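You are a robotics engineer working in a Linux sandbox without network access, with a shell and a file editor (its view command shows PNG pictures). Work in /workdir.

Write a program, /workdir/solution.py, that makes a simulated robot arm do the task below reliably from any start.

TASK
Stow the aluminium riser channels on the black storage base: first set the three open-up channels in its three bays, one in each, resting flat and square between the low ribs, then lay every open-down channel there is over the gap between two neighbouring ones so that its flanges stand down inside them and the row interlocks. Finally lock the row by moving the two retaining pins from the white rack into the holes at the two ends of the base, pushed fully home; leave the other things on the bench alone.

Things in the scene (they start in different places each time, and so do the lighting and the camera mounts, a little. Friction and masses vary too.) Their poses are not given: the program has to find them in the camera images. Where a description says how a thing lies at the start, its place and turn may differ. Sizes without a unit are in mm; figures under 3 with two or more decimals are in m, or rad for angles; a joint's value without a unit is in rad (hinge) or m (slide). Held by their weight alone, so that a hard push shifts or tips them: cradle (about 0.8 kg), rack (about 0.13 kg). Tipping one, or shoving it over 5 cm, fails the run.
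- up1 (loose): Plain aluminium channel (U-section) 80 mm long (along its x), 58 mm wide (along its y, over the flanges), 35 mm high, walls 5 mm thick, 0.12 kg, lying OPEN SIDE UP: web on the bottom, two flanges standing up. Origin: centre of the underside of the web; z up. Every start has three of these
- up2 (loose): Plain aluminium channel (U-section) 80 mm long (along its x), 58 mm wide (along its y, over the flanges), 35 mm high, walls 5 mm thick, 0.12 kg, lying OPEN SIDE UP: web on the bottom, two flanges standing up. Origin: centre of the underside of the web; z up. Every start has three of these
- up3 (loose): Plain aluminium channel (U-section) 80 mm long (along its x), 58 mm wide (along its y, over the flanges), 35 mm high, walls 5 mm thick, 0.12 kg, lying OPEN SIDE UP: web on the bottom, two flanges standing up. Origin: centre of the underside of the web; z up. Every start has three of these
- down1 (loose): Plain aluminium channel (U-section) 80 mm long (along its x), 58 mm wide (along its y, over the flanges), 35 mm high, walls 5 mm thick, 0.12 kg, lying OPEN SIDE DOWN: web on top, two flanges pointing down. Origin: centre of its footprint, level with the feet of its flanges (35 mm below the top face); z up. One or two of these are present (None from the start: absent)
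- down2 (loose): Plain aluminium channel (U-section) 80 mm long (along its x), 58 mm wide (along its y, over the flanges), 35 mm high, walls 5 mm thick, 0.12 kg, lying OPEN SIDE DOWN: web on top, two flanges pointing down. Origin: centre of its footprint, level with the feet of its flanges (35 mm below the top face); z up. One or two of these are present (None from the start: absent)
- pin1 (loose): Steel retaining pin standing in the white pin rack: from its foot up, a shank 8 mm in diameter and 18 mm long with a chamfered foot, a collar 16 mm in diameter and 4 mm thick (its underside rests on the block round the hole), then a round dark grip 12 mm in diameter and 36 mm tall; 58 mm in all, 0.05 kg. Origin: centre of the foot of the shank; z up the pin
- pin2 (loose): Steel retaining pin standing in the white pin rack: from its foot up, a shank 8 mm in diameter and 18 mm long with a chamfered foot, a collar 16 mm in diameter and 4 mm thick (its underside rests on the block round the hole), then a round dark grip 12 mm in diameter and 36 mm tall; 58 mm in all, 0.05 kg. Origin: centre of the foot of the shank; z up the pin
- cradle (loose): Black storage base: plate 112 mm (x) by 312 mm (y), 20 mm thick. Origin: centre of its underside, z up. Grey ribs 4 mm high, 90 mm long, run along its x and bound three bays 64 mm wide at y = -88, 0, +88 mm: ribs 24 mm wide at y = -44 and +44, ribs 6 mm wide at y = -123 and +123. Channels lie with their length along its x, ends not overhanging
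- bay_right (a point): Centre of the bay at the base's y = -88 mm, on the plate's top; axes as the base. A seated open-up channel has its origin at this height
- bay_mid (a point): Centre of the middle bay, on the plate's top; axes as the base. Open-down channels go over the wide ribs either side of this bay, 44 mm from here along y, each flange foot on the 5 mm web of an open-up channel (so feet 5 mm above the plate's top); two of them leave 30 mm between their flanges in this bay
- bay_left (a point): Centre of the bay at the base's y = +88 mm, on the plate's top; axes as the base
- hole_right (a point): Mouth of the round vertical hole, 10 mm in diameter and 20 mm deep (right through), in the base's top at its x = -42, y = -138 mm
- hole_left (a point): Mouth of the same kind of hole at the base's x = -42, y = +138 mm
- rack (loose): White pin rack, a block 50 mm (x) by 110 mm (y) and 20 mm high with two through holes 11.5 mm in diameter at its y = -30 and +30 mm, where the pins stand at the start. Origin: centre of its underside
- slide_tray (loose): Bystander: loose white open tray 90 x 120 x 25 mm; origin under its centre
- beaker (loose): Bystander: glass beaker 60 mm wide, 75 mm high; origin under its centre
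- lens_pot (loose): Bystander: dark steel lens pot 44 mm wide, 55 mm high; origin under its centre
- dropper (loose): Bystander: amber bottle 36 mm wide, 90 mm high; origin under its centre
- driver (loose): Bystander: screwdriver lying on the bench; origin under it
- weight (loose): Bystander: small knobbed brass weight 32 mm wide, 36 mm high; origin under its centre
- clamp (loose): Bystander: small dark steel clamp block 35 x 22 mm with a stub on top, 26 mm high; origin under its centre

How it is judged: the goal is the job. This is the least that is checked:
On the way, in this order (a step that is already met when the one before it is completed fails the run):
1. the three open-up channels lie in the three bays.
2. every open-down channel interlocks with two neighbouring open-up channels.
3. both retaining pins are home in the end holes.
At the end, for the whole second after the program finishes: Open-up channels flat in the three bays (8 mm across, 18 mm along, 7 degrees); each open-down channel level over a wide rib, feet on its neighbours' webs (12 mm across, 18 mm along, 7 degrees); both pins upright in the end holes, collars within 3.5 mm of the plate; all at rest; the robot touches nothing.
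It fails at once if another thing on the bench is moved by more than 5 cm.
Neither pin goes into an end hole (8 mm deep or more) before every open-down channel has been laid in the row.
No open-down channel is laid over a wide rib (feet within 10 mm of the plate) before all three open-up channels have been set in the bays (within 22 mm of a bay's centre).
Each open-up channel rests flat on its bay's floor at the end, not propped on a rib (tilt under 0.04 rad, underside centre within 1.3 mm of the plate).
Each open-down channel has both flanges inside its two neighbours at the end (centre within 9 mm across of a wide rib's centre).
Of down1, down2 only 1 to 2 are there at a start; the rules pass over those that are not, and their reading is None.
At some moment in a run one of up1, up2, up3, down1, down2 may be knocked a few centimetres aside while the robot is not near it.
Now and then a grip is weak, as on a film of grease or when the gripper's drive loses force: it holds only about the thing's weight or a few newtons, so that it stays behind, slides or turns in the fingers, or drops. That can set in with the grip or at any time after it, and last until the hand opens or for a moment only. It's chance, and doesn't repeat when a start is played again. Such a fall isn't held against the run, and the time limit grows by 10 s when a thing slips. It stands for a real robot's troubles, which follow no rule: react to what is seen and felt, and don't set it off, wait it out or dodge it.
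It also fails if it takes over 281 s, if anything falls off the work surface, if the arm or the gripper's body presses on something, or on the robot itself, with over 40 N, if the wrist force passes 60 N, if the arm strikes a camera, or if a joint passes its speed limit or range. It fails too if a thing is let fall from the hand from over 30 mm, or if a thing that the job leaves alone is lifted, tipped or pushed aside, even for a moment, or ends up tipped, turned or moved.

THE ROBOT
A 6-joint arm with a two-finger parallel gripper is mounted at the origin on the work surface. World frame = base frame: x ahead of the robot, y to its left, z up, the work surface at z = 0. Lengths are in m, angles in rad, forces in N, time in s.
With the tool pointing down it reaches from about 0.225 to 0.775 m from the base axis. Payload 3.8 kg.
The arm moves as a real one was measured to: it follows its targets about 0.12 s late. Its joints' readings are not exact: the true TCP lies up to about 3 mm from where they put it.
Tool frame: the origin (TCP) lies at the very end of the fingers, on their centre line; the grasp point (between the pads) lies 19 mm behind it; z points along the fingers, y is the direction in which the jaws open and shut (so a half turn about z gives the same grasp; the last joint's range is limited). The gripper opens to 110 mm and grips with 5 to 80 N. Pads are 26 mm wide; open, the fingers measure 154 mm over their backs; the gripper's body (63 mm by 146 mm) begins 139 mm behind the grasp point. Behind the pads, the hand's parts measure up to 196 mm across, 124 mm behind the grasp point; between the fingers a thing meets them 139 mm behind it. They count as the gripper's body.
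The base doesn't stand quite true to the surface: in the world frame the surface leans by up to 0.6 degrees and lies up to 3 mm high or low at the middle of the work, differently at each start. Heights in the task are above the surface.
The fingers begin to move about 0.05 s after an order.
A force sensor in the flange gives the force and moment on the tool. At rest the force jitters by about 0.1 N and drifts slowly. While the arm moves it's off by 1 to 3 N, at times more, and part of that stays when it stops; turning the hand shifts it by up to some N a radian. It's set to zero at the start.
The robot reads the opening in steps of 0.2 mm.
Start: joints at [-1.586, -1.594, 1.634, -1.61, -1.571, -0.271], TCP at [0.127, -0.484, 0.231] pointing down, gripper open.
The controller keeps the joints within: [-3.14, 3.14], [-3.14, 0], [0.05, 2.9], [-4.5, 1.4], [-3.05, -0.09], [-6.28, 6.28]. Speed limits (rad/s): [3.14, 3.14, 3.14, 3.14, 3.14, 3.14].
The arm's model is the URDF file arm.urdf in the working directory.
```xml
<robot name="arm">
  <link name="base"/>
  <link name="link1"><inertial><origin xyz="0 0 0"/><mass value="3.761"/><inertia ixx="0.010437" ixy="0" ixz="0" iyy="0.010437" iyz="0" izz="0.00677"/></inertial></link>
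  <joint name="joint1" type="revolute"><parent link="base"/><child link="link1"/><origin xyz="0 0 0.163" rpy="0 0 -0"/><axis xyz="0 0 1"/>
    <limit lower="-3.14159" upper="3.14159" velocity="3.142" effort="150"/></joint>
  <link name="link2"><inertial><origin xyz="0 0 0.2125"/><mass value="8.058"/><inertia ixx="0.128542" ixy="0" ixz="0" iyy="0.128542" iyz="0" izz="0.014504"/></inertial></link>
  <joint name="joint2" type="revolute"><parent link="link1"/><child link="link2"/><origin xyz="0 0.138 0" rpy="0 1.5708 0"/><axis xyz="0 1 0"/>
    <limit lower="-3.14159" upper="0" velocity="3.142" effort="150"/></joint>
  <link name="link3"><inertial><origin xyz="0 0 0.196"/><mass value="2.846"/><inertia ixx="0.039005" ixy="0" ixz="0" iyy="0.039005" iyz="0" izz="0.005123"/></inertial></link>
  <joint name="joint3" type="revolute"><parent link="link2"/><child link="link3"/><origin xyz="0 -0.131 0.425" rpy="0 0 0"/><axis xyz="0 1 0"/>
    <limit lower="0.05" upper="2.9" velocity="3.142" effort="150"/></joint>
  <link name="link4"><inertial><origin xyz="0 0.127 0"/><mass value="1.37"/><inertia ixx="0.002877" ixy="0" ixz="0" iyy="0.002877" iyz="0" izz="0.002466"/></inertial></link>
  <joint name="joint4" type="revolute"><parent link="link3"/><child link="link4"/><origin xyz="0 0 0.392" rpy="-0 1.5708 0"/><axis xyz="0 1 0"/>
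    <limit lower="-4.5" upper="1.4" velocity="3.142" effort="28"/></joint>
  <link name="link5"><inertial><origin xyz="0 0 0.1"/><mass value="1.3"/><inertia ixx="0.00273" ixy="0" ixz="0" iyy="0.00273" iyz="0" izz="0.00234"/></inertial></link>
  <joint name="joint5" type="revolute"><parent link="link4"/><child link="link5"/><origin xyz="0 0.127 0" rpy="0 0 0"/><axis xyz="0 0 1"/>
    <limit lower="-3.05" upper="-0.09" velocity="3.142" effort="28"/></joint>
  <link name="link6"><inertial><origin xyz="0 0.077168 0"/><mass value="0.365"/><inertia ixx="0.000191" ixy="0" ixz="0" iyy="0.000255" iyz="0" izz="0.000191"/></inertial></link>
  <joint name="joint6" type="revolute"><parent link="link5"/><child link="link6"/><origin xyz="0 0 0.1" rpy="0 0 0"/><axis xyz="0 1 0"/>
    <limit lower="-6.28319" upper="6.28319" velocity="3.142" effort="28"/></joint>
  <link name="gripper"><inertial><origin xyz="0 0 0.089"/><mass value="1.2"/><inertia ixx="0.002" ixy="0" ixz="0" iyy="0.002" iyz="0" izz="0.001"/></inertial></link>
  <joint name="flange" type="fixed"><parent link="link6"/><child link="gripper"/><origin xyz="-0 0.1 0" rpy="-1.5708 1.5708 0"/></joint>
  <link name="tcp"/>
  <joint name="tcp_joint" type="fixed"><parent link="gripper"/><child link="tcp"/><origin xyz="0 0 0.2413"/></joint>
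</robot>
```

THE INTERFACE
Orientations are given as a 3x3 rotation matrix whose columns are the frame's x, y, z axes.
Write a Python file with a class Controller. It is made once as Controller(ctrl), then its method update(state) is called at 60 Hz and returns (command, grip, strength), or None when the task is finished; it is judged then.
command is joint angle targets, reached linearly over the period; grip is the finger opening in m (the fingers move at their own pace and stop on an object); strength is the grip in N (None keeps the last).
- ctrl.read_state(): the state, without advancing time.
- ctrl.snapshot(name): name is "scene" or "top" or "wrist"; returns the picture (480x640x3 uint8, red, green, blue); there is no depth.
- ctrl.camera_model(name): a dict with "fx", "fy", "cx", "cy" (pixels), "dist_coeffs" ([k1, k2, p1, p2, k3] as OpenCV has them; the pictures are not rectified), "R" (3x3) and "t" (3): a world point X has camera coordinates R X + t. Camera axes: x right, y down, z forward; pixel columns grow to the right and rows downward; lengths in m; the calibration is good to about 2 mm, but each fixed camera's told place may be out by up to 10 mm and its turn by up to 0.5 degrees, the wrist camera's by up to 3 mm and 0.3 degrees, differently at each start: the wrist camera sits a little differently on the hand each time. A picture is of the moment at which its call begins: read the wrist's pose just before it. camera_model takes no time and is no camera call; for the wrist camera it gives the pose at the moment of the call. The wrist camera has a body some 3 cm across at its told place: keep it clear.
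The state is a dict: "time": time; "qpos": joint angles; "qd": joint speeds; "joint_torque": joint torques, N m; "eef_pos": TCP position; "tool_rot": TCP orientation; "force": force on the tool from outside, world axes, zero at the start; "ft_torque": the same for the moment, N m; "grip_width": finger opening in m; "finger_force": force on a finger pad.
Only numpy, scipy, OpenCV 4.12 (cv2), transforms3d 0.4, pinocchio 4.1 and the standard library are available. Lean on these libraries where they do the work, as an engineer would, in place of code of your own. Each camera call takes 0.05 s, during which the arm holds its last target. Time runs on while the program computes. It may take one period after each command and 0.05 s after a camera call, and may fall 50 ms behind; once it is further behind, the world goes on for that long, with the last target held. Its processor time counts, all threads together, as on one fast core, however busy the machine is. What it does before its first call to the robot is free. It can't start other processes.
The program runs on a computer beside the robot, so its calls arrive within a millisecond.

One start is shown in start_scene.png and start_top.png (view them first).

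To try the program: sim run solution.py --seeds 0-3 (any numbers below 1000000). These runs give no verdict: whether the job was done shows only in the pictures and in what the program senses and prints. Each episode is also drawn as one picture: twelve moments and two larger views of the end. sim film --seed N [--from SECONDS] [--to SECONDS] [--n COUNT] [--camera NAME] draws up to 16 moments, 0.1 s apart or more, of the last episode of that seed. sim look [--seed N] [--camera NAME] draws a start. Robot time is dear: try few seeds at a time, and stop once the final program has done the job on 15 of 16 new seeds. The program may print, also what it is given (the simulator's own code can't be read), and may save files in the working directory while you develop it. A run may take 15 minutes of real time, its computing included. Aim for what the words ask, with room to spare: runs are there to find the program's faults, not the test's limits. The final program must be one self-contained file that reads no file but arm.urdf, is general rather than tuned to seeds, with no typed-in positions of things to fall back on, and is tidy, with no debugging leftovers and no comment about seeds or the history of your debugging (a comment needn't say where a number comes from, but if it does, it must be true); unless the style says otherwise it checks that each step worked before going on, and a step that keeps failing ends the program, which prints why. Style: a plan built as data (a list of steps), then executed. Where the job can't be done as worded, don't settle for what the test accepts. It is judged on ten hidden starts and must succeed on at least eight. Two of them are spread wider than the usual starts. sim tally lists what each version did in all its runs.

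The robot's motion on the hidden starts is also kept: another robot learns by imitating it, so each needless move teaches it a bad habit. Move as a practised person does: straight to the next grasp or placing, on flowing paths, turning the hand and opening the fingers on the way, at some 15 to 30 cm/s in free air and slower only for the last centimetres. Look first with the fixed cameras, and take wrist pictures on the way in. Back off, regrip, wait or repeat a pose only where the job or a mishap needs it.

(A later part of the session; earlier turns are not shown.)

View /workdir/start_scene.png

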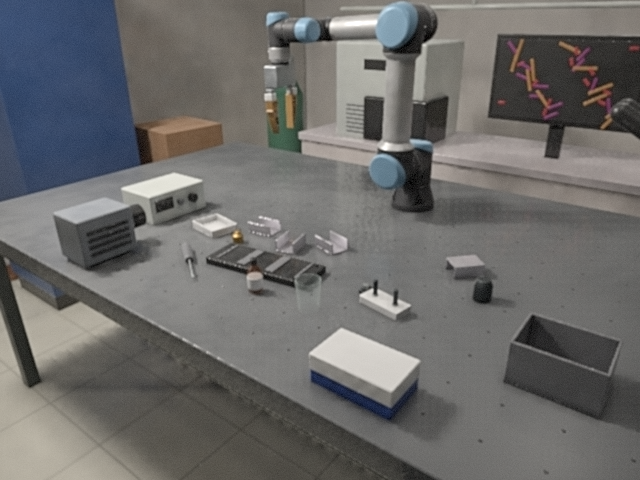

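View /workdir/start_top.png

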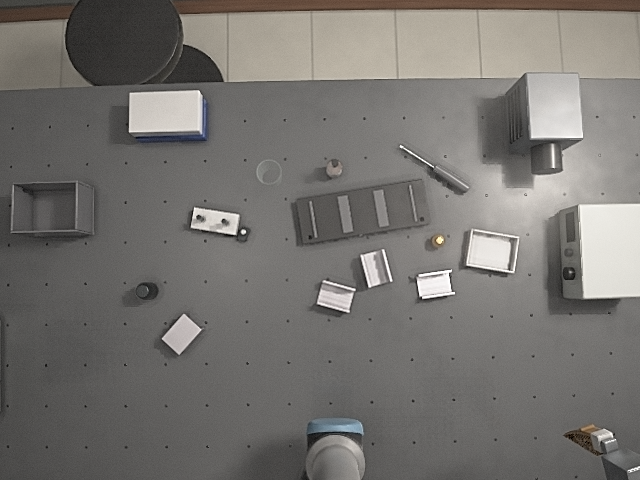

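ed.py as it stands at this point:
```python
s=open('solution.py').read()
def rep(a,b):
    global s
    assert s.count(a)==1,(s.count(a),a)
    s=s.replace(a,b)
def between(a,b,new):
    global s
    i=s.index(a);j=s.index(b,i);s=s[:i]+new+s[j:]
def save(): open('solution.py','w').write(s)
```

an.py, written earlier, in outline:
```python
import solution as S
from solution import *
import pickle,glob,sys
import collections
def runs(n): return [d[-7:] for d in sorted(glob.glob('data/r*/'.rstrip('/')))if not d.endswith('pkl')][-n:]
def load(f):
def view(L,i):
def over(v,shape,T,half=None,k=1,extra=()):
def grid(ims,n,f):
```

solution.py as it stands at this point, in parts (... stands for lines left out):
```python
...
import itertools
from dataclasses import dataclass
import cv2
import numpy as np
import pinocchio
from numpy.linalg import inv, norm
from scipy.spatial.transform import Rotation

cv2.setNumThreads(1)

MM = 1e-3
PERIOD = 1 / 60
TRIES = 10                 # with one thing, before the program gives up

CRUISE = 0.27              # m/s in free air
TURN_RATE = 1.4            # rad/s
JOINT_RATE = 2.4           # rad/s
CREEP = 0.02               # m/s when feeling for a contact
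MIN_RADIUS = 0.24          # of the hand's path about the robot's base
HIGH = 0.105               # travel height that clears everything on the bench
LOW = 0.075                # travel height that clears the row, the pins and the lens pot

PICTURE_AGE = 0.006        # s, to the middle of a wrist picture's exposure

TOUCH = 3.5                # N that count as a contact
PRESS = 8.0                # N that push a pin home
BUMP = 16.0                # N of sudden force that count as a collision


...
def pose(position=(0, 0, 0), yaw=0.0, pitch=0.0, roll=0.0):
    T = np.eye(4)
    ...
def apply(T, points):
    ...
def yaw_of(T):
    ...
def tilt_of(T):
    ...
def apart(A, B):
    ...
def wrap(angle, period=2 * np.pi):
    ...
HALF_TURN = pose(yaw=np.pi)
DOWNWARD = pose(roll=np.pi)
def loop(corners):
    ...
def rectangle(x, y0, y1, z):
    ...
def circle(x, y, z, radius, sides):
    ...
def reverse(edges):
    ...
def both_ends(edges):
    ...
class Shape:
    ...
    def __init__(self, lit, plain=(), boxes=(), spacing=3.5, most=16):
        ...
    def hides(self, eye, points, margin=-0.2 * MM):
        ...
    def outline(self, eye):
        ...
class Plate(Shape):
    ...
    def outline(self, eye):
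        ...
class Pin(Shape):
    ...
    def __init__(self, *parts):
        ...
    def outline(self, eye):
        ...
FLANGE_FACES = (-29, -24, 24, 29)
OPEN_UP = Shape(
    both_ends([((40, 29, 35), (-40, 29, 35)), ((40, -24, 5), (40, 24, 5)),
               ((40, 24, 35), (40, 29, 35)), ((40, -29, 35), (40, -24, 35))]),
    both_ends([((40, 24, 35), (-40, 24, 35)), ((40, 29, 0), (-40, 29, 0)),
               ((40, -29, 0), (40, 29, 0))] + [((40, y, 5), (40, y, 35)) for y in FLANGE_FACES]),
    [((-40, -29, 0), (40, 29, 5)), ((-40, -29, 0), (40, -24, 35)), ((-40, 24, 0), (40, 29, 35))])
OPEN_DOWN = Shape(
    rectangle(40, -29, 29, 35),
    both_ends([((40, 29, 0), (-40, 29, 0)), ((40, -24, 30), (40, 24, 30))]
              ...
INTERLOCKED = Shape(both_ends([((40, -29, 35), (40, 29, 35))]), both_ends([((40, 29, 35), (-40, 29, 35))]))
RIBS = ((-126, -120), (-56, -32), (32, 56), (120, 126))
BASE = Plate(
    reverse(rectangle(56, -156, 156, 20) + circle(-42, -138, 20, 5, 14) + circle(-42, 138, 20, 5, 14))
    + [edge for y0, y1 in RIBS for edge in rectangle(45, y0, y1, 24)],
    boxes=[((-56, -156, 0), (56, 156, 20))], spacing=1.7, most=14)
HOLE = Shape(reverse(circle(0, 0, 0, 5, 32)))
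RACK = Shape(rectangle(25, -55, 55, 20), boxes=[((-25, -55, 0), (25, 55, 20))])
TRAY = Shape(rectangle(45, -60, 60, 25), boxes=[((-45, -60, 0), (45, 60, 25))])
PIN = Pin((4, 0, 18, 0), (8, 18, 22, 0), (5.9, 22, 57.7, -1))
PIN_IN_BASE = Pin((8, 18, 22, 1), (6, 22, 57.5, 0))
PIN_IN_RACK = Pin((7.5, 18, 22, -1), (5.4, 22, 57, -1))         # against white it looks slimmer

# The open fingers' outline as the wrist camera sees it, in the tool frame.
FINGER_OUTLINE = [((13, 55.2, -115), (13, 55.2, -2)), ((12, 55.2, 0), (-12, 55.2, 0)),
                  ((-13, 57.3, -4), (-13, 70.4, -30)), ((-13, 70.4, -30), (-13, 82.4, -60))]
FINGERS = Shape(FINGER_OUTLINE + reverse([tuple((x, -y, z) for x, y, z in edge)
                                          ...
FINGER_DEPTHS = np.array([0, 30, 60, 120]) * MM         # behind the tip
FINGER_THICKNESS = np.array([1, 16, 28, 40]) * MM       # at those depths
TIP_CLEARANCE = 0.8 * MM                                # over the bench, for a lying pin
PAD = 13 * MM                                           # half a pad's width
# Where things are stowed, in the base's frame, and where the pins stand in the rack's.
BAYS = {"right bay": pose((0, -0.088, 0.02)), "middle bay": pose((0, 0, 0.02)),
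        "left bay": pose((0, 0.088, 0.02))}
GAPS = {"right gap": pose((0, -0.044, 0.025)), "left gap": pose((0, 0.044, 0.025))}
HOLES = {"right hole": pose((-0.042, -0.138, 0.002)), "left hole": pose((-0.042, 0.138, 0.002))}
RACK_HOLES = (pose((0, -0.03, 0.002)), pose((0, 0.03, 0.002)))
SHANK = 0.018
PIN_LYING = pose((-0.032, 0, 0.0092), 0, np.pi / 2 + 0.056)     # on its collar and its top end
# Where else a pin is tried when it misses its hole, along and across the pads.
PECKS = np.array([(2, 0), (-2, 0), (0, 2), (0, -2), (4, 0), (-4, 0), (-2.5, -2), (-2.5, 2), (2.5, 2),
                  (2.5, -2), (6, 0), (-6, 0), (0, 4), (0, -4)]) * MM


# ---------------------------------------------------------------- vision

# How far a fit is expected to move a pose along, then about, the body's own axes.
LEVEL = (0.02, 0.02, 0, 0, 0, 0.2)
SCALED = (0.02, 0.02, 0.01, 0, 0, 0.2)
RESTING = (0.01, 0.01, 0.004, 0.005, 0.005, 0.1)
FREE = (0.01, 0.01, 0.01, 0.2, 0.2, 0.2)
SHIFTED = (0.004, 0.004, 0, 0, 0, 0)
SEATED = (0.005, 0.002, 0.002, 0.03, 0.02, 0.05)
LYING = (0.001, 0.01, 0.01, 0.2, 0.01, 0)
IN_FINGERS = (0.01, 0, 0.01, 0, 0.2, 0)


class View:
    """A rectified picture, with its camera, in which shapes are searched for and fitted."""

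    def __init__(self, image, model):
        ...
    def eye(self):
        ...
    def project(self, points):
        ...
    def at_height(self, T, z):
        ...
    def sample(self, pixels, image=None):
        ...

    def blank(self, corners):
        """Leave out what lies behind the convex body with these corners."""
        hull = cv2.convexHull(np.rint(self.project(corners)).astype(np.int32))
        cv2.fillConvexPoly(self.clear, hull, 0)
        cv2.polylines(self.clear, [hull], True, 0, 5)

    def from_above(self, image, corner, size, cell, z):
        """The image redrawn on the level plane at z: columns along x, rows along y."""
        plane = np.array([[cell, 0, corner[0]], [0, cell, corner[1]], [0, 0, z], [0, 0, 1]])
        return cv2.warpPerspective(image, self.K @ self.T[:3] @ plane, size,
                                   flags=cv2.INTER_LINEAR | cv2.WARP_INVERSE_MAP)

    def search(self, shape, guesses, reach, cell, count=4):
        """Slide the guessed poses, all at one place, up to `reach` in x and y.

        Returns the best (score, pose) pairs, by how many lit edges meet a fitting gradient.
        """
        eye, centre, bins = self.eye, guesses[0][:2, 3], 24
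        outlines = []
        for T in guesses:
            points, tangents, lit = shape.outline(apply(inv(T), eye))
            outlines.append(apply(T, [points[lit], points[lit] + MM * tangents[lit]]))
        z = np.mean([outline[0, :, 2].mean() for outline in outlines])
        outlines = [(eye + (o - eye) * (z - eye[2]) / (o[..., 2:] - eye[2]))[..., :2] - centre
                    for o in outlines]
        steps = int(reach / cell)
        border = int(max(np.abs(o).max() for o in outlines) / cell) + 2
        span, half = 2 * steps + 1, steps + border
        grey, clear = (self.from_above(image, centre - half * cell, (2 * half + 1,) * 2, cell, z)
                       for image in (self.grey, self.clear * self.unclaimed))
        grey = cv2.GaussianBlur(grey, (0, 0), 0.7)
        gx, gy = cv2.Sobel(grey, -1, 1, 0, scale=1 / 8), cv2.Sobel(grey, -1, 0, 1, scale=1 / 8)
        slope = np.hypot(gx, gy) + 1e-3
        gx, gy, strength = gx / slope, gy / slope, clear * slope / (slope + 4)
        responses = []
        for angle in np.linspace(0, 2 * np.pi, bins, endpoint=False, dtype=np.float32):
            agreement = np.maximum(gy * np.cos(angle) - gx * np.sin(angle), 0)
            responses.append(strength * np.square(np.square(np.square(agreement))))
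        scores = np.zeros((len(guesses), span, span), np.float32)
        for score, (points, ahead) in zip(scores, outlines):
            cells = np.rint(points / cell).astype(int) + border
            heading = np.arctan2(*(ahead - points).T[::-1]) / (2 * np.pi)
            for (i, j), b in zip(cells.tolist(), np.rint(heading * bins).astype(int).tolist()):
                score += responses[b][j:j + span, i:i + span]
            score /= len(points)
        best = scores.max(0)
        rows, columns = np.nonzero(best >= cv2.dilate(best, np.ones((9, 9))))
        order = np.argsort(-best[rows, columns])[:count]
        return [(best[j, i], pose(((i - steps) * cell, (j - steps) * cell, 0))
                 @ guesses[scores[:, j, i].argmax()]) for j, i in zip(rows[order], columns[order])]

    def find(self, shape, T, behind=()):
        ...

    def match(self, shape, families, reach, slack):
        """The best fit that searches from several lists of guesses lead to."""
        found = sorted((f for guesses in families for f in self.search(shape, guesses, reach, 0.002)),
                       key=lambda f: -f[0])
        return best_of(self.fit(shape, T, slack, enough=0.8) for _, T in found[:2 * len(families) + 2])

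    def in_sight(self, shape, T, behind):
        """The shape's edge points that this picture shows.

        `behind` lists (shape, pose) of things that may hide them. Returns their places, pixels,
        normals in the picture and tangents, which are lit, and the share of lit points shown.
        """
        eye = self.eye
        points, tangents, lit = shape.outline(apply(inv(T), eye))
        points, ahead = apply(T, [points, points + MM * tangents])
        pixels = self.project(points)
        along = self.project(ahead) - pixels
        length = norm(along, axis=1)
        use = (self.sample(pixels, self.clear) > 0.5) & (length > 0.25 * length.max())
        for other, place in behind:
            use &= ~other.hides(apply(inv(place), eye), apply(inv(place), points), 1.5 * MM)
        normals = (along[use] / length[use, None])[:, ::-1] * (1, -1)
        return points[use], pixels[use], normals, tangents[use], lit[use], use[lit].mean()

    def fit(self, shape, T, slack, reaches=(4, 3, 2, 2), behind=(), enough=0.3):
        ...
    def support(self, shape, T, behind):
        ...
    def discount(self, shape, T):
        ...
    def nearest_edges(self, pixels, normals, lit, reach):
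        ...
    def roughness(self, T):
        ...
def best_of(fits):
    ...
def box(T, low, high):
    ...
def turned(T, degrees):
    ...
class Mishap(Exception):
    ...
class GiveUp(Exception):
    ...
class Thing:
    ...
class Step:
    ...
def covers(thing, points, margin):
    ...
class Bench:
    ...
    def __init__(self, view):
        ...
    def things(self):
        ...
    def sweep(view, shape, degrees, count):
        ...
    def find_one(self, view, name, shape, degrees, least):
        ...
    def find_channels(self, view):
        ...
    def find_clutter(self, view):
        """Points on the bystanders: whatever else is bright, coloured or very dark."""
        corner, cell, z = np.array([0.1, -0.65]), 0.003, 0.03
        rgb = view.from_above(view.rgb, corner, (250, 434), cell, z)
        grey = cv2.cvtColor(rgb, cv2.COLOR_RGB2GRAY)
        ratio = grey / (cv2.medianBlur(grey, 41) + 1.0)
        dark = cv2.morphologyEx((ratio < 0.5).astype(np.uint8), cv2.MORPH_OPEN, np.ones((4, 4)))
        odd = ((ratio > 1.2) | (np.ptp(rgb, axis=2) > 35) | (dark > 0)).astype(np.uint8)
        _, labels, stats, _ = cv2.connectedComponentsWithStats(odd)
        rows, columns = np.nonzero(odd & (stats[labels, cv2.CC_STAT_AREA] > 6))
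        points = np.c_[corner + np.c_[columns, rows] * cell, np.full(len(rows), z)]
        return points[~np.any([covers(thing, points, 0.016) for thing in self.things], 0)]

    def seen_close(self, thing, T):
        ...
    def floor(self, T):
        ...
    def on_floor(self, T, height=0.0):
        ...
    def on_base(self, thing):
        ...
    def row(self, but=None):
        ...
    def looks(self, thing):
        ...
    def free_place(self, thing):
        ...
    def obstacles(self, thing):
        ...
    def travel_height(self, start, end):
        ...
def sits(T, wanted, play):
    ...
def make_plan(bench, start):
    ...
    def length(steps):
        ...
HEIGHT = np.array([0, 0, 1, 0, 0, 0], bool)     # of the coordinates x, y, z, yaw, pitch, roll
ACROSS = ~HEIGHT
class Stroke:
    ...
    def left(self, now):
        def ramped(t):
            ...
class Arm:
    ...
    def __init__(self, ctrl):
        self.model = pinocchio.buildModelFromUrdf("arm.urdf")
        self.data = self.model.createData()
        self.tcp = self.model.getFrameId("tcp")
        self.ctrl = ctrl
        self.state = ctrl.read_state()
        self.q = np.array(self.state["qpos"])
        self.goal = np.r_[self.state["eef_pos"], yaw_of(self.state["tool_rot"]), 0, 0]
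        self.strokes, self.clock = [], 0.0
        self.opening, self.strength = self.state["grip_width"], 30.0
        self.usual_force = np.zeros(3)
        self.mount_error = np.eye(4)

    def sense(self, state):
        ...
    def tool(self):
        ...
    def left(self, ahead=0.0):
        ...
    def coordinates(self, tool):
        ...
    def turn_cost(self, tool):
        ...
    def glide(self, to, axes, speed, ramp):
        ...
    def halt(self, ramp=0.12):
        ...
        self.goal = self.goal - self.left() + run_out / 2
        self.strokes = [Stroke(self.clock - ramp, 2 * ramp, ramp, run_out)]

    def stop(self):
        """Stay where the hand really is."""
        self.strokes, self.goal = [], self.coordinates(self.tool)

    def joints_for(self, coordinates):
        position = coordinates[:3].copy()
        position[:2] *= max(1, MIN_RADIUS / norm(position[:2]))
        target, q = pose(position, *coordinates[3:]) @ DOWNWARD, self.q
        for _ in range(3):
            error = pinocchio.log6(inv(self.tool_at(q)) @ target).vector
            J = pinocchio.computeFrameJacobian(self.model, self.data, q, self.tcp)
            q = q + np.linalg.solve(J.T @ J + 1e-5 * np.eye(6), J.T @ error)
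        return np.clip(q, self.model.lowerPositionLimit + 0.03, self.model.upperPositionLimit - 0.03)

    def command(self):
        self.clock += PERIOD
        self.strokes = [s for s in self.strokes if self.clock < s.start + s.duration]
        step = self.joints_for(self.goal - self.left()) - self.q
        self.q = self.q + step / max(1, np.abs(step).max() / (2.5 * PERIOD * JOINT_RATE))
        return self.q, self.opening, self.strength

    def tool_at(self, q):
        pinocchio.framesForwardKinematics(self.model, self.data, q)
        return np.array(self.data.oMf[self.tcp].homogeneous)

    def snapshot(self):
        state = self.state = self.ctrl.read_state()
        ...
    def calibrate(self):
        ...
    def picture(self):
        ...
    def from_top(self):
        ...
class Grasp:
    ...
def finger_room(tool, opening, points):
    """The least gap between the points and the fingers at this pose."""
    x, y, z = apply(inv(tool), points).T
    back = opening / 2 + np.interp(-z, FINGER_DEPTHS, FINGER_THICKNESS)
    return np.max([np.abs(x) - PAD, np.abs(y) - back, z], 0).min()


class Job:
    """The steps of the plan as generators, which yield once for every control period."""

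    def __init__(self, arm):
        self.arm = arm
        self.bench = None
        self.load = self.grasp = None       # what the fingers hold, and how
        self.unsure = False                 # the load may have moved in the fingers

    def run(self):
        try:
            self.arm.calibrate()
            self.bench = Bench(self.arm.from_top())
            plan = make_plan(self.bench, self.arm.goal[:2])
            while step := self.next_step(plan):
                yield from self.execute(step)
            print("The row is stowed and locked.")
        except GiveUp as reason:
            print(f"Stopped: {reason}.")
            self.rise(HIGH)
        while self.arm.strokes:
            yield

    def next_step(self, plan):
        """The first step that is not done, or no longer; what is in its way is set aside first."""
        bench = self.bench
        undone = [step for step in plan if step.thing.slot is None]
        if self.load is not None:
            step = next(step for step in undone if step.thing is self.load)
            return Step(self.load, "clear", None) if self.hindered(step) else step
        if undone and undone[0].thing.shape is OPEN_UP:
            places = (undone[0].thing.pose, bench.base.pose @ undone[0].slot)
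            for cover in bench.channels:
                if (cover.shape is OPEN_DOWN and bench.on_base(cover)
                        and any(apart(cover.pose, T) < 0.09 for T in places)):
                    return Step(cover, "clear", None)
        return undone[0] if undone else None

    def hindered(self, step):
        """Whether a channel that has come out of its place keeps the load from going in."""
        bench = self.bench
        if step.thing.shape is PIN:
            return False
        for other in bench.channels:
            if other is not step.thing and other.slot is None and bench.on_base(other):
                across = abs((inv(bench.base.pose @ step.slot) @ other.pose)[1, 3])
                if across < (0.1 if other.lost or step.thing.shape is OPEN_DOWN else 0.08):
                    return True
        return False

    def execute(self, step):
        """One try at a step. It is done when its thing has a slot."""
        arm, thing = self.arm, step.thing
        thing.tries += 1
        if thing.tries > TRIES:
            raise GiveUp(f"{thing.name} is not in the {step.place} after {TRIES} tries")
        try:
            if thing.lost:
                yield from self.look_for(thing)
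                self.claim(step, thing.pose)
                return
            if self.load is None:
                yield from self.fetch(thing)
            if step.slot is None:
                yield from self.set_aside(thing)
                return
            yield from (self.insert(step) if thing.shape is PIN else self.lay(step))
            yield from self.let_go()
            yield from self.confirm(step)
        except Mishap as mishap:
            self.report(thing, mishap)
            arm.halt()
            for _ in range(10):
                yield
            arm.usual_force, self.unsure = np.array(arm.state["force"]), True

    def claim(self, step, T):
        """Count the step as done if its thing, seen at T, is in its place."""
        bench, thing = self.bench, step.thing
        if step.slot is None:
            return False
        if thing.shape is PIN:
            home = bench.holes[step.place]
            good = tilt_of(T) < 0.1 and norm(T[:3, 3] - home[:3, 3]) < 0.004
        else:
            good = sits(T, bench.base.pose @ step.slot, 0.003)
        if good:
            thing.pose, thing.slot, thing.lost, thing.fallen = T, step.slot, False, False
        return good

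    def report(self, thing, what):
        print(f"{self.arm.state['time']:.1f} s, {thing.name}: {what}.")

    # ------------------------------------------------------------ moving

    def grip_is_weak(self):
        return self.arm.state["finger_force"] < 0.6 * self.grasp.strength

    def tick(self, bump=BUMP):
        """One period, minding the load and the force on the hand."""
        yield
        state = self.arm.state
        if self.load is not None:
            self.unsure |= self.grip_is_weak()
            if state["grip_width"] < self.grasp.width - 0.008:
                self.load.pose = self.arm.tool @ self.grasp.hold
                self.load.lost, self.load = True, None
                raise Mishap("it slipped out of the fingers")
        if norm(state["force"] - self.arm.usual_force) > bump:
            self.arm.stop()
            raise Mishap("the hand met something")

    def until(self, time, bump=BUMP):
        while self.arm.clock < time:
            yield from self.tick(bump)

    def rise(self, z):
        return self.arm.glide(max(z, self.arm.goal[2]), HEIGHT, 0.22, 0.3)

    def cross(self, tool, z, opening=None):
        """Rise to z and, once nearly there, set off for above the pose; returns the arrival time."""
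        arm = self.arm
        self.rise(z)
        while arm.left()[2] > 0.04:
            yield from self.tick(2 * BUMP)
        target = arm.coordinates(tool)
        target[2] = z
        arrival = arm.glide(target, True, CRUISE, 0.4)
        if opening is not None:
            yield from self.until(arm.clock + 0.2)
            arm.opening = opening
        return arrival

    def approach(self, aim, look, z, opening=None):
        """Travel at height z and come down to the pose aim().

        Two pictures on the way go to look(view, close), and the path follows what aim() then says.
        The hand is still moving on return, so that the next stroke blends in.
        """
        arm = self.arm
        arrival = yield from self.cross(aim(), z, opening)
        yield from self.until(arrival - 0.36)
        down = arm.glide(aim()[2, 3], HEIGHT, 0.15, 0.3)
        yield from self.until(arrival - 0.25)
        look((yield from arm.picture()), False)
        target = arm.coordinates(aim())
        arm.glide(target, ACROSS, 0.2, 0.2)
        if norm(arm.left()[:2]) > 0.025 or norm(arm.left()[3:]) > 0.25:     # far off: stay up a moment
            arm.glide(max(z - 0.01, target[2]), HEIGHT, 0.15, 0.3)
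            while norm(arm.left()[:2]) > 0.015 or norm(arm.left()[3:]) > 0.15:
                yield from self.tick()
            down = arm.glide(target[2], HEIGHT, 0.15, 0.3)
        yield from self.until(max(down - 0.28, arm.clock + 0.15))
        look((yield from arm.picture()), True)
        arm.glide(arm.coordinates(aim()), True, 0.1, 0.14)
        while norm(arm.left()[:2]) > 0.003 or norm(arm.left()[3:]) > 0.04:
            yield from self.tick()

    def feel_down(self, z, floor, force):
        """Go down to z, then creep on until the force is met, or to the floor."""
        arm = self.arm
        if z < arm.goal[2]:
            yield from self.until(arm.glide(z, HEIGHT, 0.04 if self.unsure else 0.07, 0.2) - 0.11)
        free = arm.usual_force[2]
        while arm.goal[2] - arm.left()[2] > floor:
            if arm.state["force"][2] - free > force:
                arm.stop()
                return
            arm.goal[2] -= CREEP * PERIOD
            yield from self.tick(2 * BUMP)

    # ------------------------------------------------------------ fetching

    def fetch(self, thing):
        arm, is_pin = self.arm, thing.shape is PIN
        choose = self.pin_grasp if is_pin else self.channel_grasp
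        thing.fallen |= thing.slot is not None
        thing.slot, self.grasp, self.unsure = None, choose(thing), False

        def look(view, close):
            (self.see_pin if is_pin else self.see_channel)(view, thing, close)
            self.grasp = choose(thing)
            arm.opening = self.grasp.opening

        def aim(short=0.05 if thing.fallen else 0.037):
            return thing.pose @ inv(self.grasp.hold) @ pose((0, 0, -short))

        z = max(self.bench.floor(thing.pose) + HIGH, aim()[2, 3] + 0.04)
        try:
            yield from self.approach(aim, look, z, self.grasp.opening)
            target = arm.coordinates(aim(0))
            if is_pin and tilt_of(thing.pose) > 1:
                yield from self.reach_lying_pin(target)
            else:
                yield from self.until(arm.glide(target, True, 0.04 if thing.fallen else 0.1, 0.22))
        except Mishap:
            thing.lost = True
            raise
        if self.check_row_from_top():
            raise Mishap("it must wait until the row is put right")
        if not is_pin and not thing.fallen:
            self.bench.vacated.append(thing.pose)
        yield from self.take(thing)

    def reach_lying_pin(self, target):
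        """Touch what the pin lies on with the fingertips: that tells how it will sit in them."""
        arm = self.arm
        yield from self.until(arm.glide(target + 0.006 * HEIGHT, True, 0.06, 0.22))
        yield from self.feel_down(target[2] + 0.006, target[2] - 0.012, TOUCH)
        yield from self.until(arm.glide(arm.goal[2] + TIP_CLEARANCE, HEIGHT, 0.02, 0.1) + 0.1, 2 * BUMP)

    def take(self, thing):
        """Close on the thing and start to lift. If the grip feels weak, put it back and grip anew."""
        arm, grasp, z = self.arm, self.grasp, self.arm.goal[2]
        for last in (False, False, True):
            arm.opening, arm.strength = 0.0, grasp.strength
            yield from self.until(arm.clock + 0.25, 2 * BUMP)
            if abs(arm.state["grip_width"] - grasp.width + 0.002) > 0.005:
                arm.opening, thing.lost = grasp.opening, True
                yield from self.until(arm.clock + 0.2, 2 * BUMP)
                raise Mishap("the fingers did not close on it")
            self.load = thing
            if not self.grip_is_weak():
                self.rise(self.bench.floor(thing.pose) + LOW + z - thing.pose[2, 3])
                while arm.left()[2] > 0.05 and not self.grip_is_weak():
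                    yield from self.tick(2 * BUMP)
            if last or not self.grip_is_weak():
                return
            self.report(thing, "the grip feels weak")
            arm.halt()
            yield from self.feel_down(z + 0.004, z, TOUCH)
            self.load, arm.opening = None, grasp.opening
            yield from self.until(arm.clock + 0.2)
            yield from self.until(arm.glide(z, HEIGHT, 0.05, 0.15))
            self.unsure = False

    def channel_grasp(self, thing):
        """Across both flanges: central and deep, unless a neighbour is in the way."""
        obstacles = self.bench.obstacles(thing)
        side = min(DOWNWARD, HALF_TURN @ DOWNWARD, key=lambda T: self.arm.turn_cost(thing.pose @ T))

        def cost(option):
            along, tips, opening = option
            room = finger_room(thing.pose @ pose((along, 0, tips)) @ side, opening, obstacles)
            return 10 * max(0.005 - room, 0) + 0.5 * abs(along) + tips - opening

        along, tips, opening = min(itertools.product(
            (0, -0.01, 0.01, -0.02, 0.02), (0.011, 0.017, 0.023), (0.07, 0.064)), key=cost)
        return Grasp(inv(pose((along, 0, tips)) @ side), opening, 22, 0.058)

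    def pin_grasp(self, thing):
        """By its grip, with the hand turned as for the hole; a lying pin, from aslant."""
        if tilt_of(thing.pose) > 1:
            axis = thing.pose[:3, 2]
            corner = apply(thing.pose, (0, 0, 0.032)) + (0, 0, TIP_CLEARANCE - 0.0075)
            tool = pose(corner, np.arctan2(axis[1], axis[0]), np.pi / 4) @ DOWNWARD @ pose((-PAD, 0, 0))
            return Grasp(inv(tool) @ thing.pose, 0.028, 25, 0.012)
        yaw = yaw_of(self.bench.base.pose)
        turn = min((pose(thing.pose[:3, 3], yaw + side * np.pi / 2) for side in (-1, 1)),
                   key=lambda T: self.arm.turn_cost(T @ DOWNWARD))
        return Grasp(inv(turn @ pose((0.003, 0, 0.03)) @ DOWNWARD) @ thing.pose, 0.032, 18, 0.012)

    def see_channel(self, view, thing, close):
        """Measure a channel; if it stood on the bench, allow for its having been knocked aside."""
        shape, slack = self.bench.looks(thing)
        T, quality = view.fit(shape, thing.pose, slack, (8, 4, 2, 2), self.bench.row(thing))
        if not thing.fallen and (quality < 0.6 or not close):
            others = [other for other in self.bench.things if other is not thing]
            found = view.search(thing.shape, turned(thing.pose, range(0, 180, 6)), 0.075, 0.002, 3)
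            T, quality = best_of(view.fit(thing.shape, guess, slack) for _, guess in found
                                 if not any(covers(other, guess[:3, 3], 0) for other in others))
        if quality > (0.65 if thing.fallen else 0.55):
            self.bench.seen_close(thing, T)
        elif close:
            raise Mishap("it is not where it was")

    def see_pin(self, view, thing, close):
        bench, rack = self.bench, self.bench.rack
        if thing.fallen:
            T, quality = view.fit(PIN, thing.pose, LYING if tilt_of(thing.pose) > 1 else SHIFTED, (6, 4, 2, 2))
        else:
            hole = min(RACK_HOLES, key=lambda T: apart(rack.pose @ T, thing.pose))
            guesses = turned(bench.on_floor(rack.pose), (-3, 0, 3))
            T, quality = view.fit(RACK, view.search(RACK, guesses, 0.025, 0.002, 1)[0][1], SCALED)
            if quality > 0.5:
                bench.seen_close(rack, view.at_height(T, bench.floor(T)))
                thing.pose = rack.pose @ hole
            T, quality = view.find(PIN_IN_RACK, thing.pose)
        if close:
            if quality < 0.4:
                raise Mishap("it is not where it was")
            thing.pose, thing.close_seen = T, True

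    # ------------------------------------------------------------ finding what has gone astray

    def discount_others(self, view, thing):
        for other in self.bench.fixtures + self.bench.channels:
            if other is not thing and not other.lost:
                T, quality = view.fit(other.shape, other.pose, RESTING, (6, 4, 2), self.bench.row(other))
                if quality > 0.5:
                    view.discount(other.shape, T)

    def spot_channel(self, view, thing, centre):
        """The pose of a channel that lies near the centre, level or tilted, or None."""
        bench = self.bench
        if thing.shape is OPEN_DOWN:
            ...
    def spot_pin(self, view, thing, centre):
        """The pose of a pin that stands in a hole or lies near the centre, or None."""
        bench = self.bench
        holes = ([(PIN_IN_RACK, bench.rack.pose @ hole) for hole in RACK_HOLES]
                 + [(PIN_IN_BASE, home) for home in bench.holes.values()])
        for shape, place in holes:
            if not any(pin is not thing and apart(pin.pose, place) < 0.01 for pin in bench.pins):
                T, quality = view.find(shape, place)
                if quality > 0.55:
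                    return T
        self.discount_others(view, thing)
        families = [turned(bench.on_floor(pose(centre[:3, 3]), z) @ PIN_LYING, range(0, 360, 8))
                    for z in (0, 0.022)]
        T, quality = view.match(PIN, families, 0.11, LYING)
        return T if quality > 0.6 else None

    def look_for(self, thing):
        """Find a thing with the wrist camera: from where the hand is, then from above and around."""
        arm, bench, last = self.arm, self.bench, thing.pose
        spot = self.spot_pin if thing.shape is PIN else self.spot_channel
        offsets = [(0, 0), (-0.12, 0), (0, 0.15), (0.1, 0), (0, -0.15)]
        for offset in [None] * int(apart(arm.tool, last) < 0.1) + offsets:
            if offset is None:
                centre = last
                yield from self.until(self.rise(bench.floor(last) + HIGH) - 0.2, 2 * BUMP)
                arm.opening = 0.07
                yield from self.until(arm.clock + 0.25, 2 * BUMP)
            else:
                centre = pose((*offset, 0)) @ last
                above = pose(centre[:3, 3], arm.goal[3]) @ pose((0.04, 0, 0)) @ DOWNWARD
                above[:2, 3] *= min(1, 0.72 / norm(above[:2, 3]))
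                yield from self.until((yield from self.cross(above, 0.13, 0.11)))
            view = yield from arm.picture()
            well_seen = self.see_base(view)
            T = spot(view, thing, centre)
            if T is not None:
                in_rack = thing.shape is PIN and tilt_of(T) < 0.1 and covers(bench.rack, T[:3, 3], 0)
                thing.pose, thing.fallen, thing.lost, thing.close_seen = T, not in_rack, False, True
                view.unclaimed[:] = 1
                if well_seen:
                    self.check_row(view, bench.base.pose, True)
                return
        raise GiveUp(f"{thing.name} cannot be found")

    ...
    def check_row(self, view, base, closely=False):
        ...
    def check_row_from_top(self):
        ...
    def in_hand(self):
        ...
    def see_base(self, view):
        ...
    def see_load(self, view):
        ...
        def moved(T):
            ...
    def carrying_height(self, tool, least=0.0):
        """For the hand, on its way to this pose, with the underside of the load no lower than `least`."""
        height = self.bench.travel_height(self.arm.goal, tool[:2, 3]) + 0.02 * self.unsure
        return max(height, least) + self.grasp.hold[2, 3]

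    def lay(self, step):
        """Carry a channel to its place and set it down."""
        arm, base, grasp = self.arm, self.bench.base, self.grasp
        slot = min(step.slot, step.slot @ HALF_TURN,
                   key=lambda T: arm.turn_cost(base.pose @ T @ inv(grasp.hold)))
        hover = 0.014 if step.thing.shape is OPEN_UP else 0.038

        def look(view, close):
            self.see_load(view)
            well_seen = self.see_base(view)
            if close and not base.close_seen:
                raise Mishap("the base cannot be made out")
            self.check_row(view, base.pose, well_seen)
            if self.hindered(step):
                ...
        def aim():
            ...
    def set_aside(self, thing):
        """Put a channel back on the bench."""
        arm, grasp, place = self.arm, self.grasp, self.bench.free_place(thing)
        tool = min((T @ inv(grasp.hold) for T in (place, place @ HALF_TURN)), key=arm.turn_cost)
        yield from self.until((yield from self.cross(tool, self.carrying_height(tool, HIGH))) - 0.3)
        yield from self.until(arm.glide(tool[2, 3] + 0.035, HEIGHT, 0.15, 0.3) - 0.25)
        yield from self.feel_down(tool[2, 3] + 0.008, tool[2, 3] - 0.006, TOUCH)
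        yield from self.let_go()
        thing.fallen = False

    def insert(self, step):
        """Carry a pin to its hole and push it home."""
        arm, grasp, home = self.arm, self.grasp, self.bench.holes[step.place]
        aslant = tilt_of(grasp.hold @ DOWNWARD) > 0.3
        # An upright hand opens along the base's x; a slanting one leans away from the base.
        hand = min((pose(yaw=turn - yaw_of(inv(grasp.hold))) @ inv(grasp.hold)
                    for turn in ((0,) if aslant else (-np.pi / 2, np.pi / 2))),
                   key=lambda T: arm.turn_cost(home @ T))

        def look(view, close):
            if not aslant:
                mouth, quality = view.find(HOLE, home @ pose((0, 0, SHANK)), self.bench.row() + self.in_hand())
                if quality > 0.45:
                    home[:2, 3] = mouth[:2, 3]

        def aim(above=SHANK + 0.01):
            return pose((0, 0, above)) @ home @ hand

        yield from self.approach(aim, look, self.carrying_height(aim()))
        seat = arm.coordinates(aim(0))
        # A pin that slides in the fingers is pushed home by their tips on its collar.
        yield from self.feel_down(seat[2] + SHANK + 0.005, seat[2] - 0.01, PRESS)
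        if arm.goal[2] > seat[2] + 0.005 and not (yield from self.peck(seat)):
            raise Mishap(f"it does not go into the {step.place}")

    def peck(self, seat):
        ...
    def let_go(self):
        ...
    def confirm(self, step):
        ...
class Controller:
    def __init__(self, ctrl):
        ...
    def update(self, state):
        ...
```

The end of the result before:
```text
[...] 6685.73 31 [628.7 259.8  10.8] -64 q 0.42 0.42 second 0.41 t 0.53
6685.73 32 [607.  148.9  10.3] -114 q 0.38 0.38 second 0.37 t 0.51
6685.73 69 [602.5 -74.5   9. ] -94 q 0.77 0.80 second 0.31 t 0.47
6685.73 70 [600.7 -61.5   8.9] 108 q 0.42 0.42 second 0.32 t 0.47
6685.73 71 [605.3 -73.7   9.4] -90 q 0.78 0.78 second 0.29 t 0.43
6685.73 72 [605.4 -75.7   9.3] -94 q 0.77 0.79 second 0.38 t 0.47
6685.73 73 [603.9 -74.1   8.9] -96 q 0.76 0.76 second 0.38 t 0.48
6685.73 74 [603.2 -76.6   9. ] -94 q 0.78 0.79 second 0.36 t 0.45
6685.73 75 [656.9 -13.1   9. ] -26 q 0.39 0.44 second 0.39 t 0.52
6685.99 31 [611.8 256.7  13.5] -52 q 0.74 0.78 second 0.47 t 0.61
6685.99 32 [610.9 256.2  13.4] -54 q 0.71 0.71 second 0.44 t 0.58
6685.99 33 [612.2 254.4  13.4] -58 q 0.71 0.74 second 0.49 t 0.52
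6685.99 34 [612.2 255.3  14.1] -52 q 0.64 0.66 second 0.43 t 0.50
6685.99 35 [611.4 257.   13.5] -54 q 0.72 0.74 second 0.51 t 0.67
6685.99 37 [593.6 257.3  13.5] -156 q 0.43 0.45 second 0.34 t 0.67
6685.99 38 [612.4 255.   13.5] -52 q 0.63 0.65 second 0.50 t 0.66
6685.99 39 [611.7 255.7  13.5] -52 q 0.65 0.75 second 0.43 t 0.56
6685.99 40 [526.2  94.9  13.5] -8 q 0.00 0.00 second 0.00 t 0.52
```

```bash
cd /workdir && cp solution.py sol_v9.py && cat > e.py <<'E'
from ed import *
rep("TRIES = 10                 #","TRIES = 10                 #") if 0 else None
rep("PICTURE_AGE = 0.006 ","PICTURE_AGE = 0.003 ")
rep("""PIN_LYING = pose((-0.032, 0, 0.0092), 0, np.pi / 2 + 0.056)     # on its collar and its top end
""","""# A pin lying on its collar and its top end, in a frame on the bench under the collar.
PIN_LYING = pose((-0.02, 0, 0.0092), 0, np.pi / 2 + 0.056)
# How it looks in that frame: pairs of a bright and a dark strip, each (from x, to x, y).
PIN_MARKS = [((-18, -14, 0), (-25, -22, 0)), ((-17, -4, 0), (7, 34, 0))] + [
    ((a, b, side * y), (c, d, side * z)) for side in (-1, 1) for a, b, y, c, d, z in (
        (-17, -11, 0, -17, -11, 5), (-10, -4, 0, -10, -4, 5),       # the shank's shine
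        (-1, 1, 3, 3, 7, 3), (-1, 1, 5, -6, -3, 5),                 # the collar
        (7, 22, 11, 7, 22, 5), (24, 35, 10, 24, 35, 5))]            # the dark grip
""")
rep("LYING = (0.001, 0.01, 0.01, 0.2, 0.01, 0)\n","")
between("    def from_above(self","    def search(self",'''    def from_above(self, image, T, half, cell):
        """The image redrawn on the frame T's xy plane, `half` cells each way: columns along x."""
        plane = np.array([[cell, 0, -half * cell], [0, cell, -half * cell], [0, 0, 0], [0, 0, 1]])
        return cv2.warpPerspective(image, self.K @ (self.T @ T)[:3] @ plane, (2 * half + 1,) * 2,
                                   flags=cv2.INTER_LINEAR | cv2.WARP_INVERSE_MAP)

''')
rep("self.from_above(image, centre - half * cell, (2 * half + 1,) * 2, cell, z)","self.from_above(image, pose((*centre, z)), half, cell)")
rep("""        corner, cell, z = np.array([0.1, -0.65]), 0.003, 0.03
        rgb = view.from_above(view.rgb, corner, (250, 434), cell, z)
""","""        half, cell, z = 217, 0.003, 0.03
        rgb = view.from_above(view.rgb, pose((0.1 + half * cell, 0, z)), half, cell)[:, :250]
""")
rep("points = np.c_[corner + np.c_[columns, rows] * cell, np.full(len(rows), z)]","points = np.c_[0.1 + columns * cell, (rows - half) * cell, np.full(len(rows), z)]")
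rep('''    def in_sight(self, shape''','''    def lying_pin(self, frame, degrees, reach):
        """Search about a frame on the bench for a lying pin; returns its pose and a quality."""
        shade, top = np.log(self.grey + 20), pose((0, 0, 0.014))

        def best_place(T, steps, cell):
            border, span = round(0.036 / cell), 2 * steps + 1
            image, clear = (self.from_above(i, T, steps + border, cell) for i in (shade, self.clear))
            sums = np.cumsum(cv2.GaussianBlur(image, (0, 0), 0.0006 / cell), 1)

            def mean(strip):
                a, b, j = border + np.rint(np.array(strip) * MM / cell).astype(int)
                rows = sums[j:j + span]
                return (rows[:, b:b + span] - rows[:, a - 1:a - 1 + span]) / np.float32(b - a + 1)

            score = clear[border:-border, border:-border]
            for bright, dark in PIN_MARKS:
                contrast = np.maximum(mean(bright) - mean(dark), 0.01)
                score = score * contrast / (contrast + 0.15)
            _, most, _, (i, j) = cv2.minMaxLoc(score)
            return T @ pose(((i - steps) * cell, (j - steps) * cell, 0)), most ** (1 / len(PIN_MARKS))

        T, _ = best_of(best_place(T, round(reach / MM), MM) for T in turned(frame @ top, degrees))
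        T, quality = best_of(best_place(T, 6, MM / 2) for T in turned(T, range(-6, 7, 2)))
        return T @ inv(top) @ PIN_LYING, quality

    def in_sight(self, shape''')
rep("> 1.28:","> 1.33:")
# arm
rep("self.strokes, self.clock = [], 0.0","self.strokes, self.clock, self.commanded = [], 0.0, 0.0")
between("    def joints_for(self","    def tool_at",'''    def joints_for(self, coordinates, q):
        position = coordinates[:3].copy()
        position[:2] *= max(1, MIN_RADIUS / norm(position[:2]))
        target = pose(position, *coordinates[3:]) @ DOWNWARD
        for _ in range(3):
            error = pinocchio.log6(inv(self.tool_at(q)) @ target).vector
            J = pinocchio.computeFrameJacobian(self.model, self.data, q, self.tcp)
            q = q + np.linalg.solve(J.T @ J + 1e-5 * np.eye(6), J.T @ error)
        return np.clip(q, self.model.lowerPositionLimit + 0.03, self.model.upperPositionLimit - 0.03)

    def reaches(self, tool):
        """Whether the elbow stays well bent, and not folded up, on the way to the pose."""
        q = self.q
        for coordinates in np.linspace(self.goal - self.left(), self.coordinates(tool), 12):
            q = self.joints_for(coordinates, q)
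            if not min(0.7, self.q[2] - 0.05) < q[2] < 2.7:
                return False
        return q[2] > 0.7

    def command(self):
        self.clock += PERIOD
        self.strokes = [s for s in self.strokes if self.clock < s.start + s.duration]
        step = self.joints_for(self.goal - self.left(), self.q) - self.q
        self.q = self.q + step / max(1, np.abs(step).max() / (JOINT_RATE * (self.clock - self.commanded)))
        self.commanded = self.clock
        return self.q, self.opening, self.strength

''')
rep("JOINT_RATE = 2.4 ","JOINT_RATE = 2.2 ")
rep('''            return Step(self.load, "clear", None) if''','''            return Step(self.load, "free place", None) if''')
rep('''return Step(cover, "clear", None)''','''return Step(cover, "free place", None)''')
rep('''        """Whether a channel that has come out of its place keeps the load from going in."""
        bench = self.bench
        if step.thing.shape is PIN:
            return False
''','''        """Whether the load cannot go in: a pin is held crosswise, or a stray channel is in the way."""
        bench = self.bench
        if step.thing.shape is PIN:
            return self.grasp.hold[2, 2] > -0.3
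''')
rep("""            if step.slot is None:
                yield from self.set_aside""","""            if step.slot is None or self.hindered(step):
                yield from self.set_aside""")
rep("""        arm, is_pin = self.arm, thing.shape is PIN
        choose""","""        arm, is_pin = self.arm, thing.shape is PIN
        lying = is_pin and tilt_of(thing.pose) > 1
        choose""")
rep("""        choose = self.pin_grasp if is_pin else self.channel_grasp
""","""        choose = self.lying_pin_grasp if lying else self.pin_grasp if is_pin else self.channel_grasp
""")
rep("""            self.grasp = choose(thing)
            arm.opening = self.grasp.opening
""","""            if not lying:
                self.grasp = choose(thing)
            arm.opening = self.grasp.opening
""")
rep("            if is_pin and tilt_of(thing.pose) > 1:\n","            if lying:\n")
between('''        """By its grip, with the hand turned''','''        yaw = yaw_of(self.bench.base.pose)''','''        """By its grip, with the hand turned as for the hole."""
''')
rep('''    def see_channel(self''','''    def lying_pin_grasp(self, thing):
        """From aslant, so that it can be stood up; failing that from above, to lay it elsewhere."""
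        frame, obstacles = thing.pose @ inv(PIN_LYING), self.bench.obstacles(thing)
        obstacles = obstacles[obstacles[:, 2] > frame[2, 3] + 0.005]
        above = min((frame @ pose((0.017, 0, TIP_CLEARANCE), turn) @ DOWNWARD for turn in (0, np.pi)),
                    key=self.arm.turn_cost)
        tools = [frame @ ASLANT] * self.arm.reaches(frame @ ASLANT) + [above]
        tool, opening = max(itertools.product(tools, (0.03, 0.022)),
                            key=lambda option: min(finger_room(*option, obstacles), 0.004))
        return Grasp(inv(tool) @ thing.pose, opening, 25, 0.012)

    def see_channel(self''')
rep("# Where else a pin is tried","""# The hand that takes it, leaning over its top end, with the lower corners of the pads on the bench.
ASLANT = pose((0.012, 0, TIP_CLEARANCE), 0, np.pi / 4) @ DOWNWARD @ pose((-PAD, 0, 0))
# Where else a pin is tried""")
between("    def see_pin(self","    # ------------------------------------------------------------ finding",'''    def see_pin(self, view, thing, close):
        bench, rack = self.bench, self.bench.rack
        if tilt_of(thing.pose) > 1:
            T, quality = view.lying_pin(thing.pose @ inv(PIN_LYING), (-16, -8, 0, 8, 16), 0.02)
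            seen = quality > 0.52
        elif thing.fallen:
            T, quality = view.find(PIN_IN_BASE, thing.pose)
            seen = quality > 0.45
        else:
            hole = min(RACK_HOLES, key=lambda T: apart(rack.pose @ T, thing.pose))
            guesses = turned(bench.on_floor(rack.pose), (-3, 0, 3))
            T, quality = view.fit(RACK, view.search(RACK, guesses, 0.025, 0.002, 1)[0][1], SCALED)
            if quality > 0.5:
                bench.seen_close(rack, view.at_height(T, bench.floor(T)))
                thing.pose = rack.pose @ hole
            T, quality = view.find(PIN_IN_RACK, thing.pose)
            seen = quality > 0.35
            if close and not seen and rack.close_seen:      # its hole tells nearly as well
                T, seen = thing.pose, True
        if close:
            if not seen:
                raise Mishap("it is not where it was")
            thing.pose, thing.close_seen = T, True

''')
between('''        """The pose of a pin that stands in a hole or''',"    def look_for",'''        """The pose of a pin that stands in a hole or lies on the bench near the centre, or None."""
        bench = self.bench

        def standing(shape, places):
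            return best_of(view.find(shape, place) for place in places if not any(
                pin is not thing and apart(pin.pose, place) < 0.01 for pin in bench.pins))

        in_rack = standing(PIN_IN_RACK, [bench.rack.pose @ hole for hole in RACK_HOLES])
        for T, quality in (in_rack, standing(PIN_IN_BASE, bench.holes.values())):
            if quality > 0.58:
                return T
        for other in bench.fixtures[1:] + bench.channels:
            boxes = other.shape.boxes
            view.blank(box(other.pose, boxes.min((0, 1)), boxes.max((0, 1))))
        lying = view.lying_pin(bench.on_floor(pose(centre[:3, 3])), range(0, 360, 8), 0.12)
        return lying[0] if lying[1] > 0.55 else in_rack[0] if in_rack[1] > 0.35 else None

''')
rep("""                if well_seen:
                    self.check_row(view, bench.base.pose, True)""","""                if well_seen and thing.shape is not PIN:
                    self.check_row(view, bench.base.pose, True)""")
rep("+ self.grasp.hold[2, 3]\n","+ norm(self.grasp.hold[:3, 3])\n")
between('''        """Put a channel back on the bench."""''',"        yield from self.until((yield from self.cross(tool, self.carry",'''        """Put a thing down on the bench; a pin, so that the hand can take it from aslant."""
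        arm, grasp, place = self.arm, self.grasp, self.bench.free_place(thing)
        places = [place, place @ HALF_TURN]
        if thing.shape is PIN:
            frames = turned(pose(place[:3, 3]), range(0, 360, 30))
            places = [T @ PIN_LYING for T in [T for T in frames if arm.reaches(T @ ASLANT)] or frames]
        tool = min((T @ inv(grasp.hold) for T in places), key=arm.turn_cost)
''')
rep("""        yield from self.let_go()
        thing.fallen = False
""","""        yield from self.let_go()
        thing.fallen = thing.shape is PIN
""")
between("        # An upright hand opens along","        def look(view, close):\n            if not aslant",'''        # An upright hand opens along the base's x; a slanting one leans away from the row.
        turns = (0, -np.sign(step.slot[1, 3]) * np.pi / 2, np.pi) if aslant else (-np.pi / 2, np.pi / 2)
        hands = [pose(yaw=turn - yaw_of(inv(grasp.hold))) @ inv(grasp.hold) for turn in turns]
        hand = (max(hands, key=lambda T: arm.reaches(home @ T)) if aslant
                else min(hands, key=lambda T: arm.turn_cost(home @ T)))

''')
rep("PIN = Pin((4, 0, 18, 0), (8, 18, 22, 0), (5.9, 22, 57.7, -1))","PIN = Pin((4, 0, 18, 0), (8, 18, 22, 0), (6, 22, 58, -1))")
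save()
E
python e.py && cat > t13.py <<'E'
from an import *
L=load('6685.59');st=L['log'][1700][0]
class C:
    def read_state(s): return st
a=Arm(C());print(st['eef_pos'])
for r in (.3,.45,.6,.7,.775):
    print(r,a.reaches(pose((r,0,.02))@DOWNWARD),[int(a.reaches(pose((r,0,0),y)@ASLANT)) for y in np.radians(range(0,360,45))])
hold=inv(ASLANT)@PIN_LYING;print(hold[2,2],hold[:3,3]*1e3)
for turn in (0,-np.pi/2,np.pi/2): print(turn,(pose(yaw=turn-yaw_of(inv(hold)))@inv(hold))[:3,2]*10)
v=view(L,1);b=Bench(v);import sol_v9;print(len(b.clutter),len(sol_v9.Bench(sol_v9.View.__new__(sol_v9.View) if 0 else (lambda w:(setattr(w,'clear',v.clear),w)[1])(sol_v9.View(np.load(L['dir']+'/1.npy'),L['pics'][1]['m']))).clutter))
E
python t13.py
```

```text
[0.6 0.3 0.1]
0.3 True [1, 1, 1, 0, 0, 0, 1, 1]
0.45 True [1, 1, 1, 1, 0, 1, 1, 1]
0.6 True [0, 1, 1, 1, 1, 1, 1, 1]
0.7 True [0, 0, 1, 1, 1, 1, 1, 0]
0.775 True [0, 0, 1, 1, 1, 1, 1, 0]
-0.6664210410276354 [-15.6  -0.   16.7]
0 [ 7.5 -0.  -6.7]
-1.5707963267948966 [ 0.  -7.5 -6.7]
1.5707963267948966 [ 0.   7.5 -6.7]
2252 2258
```

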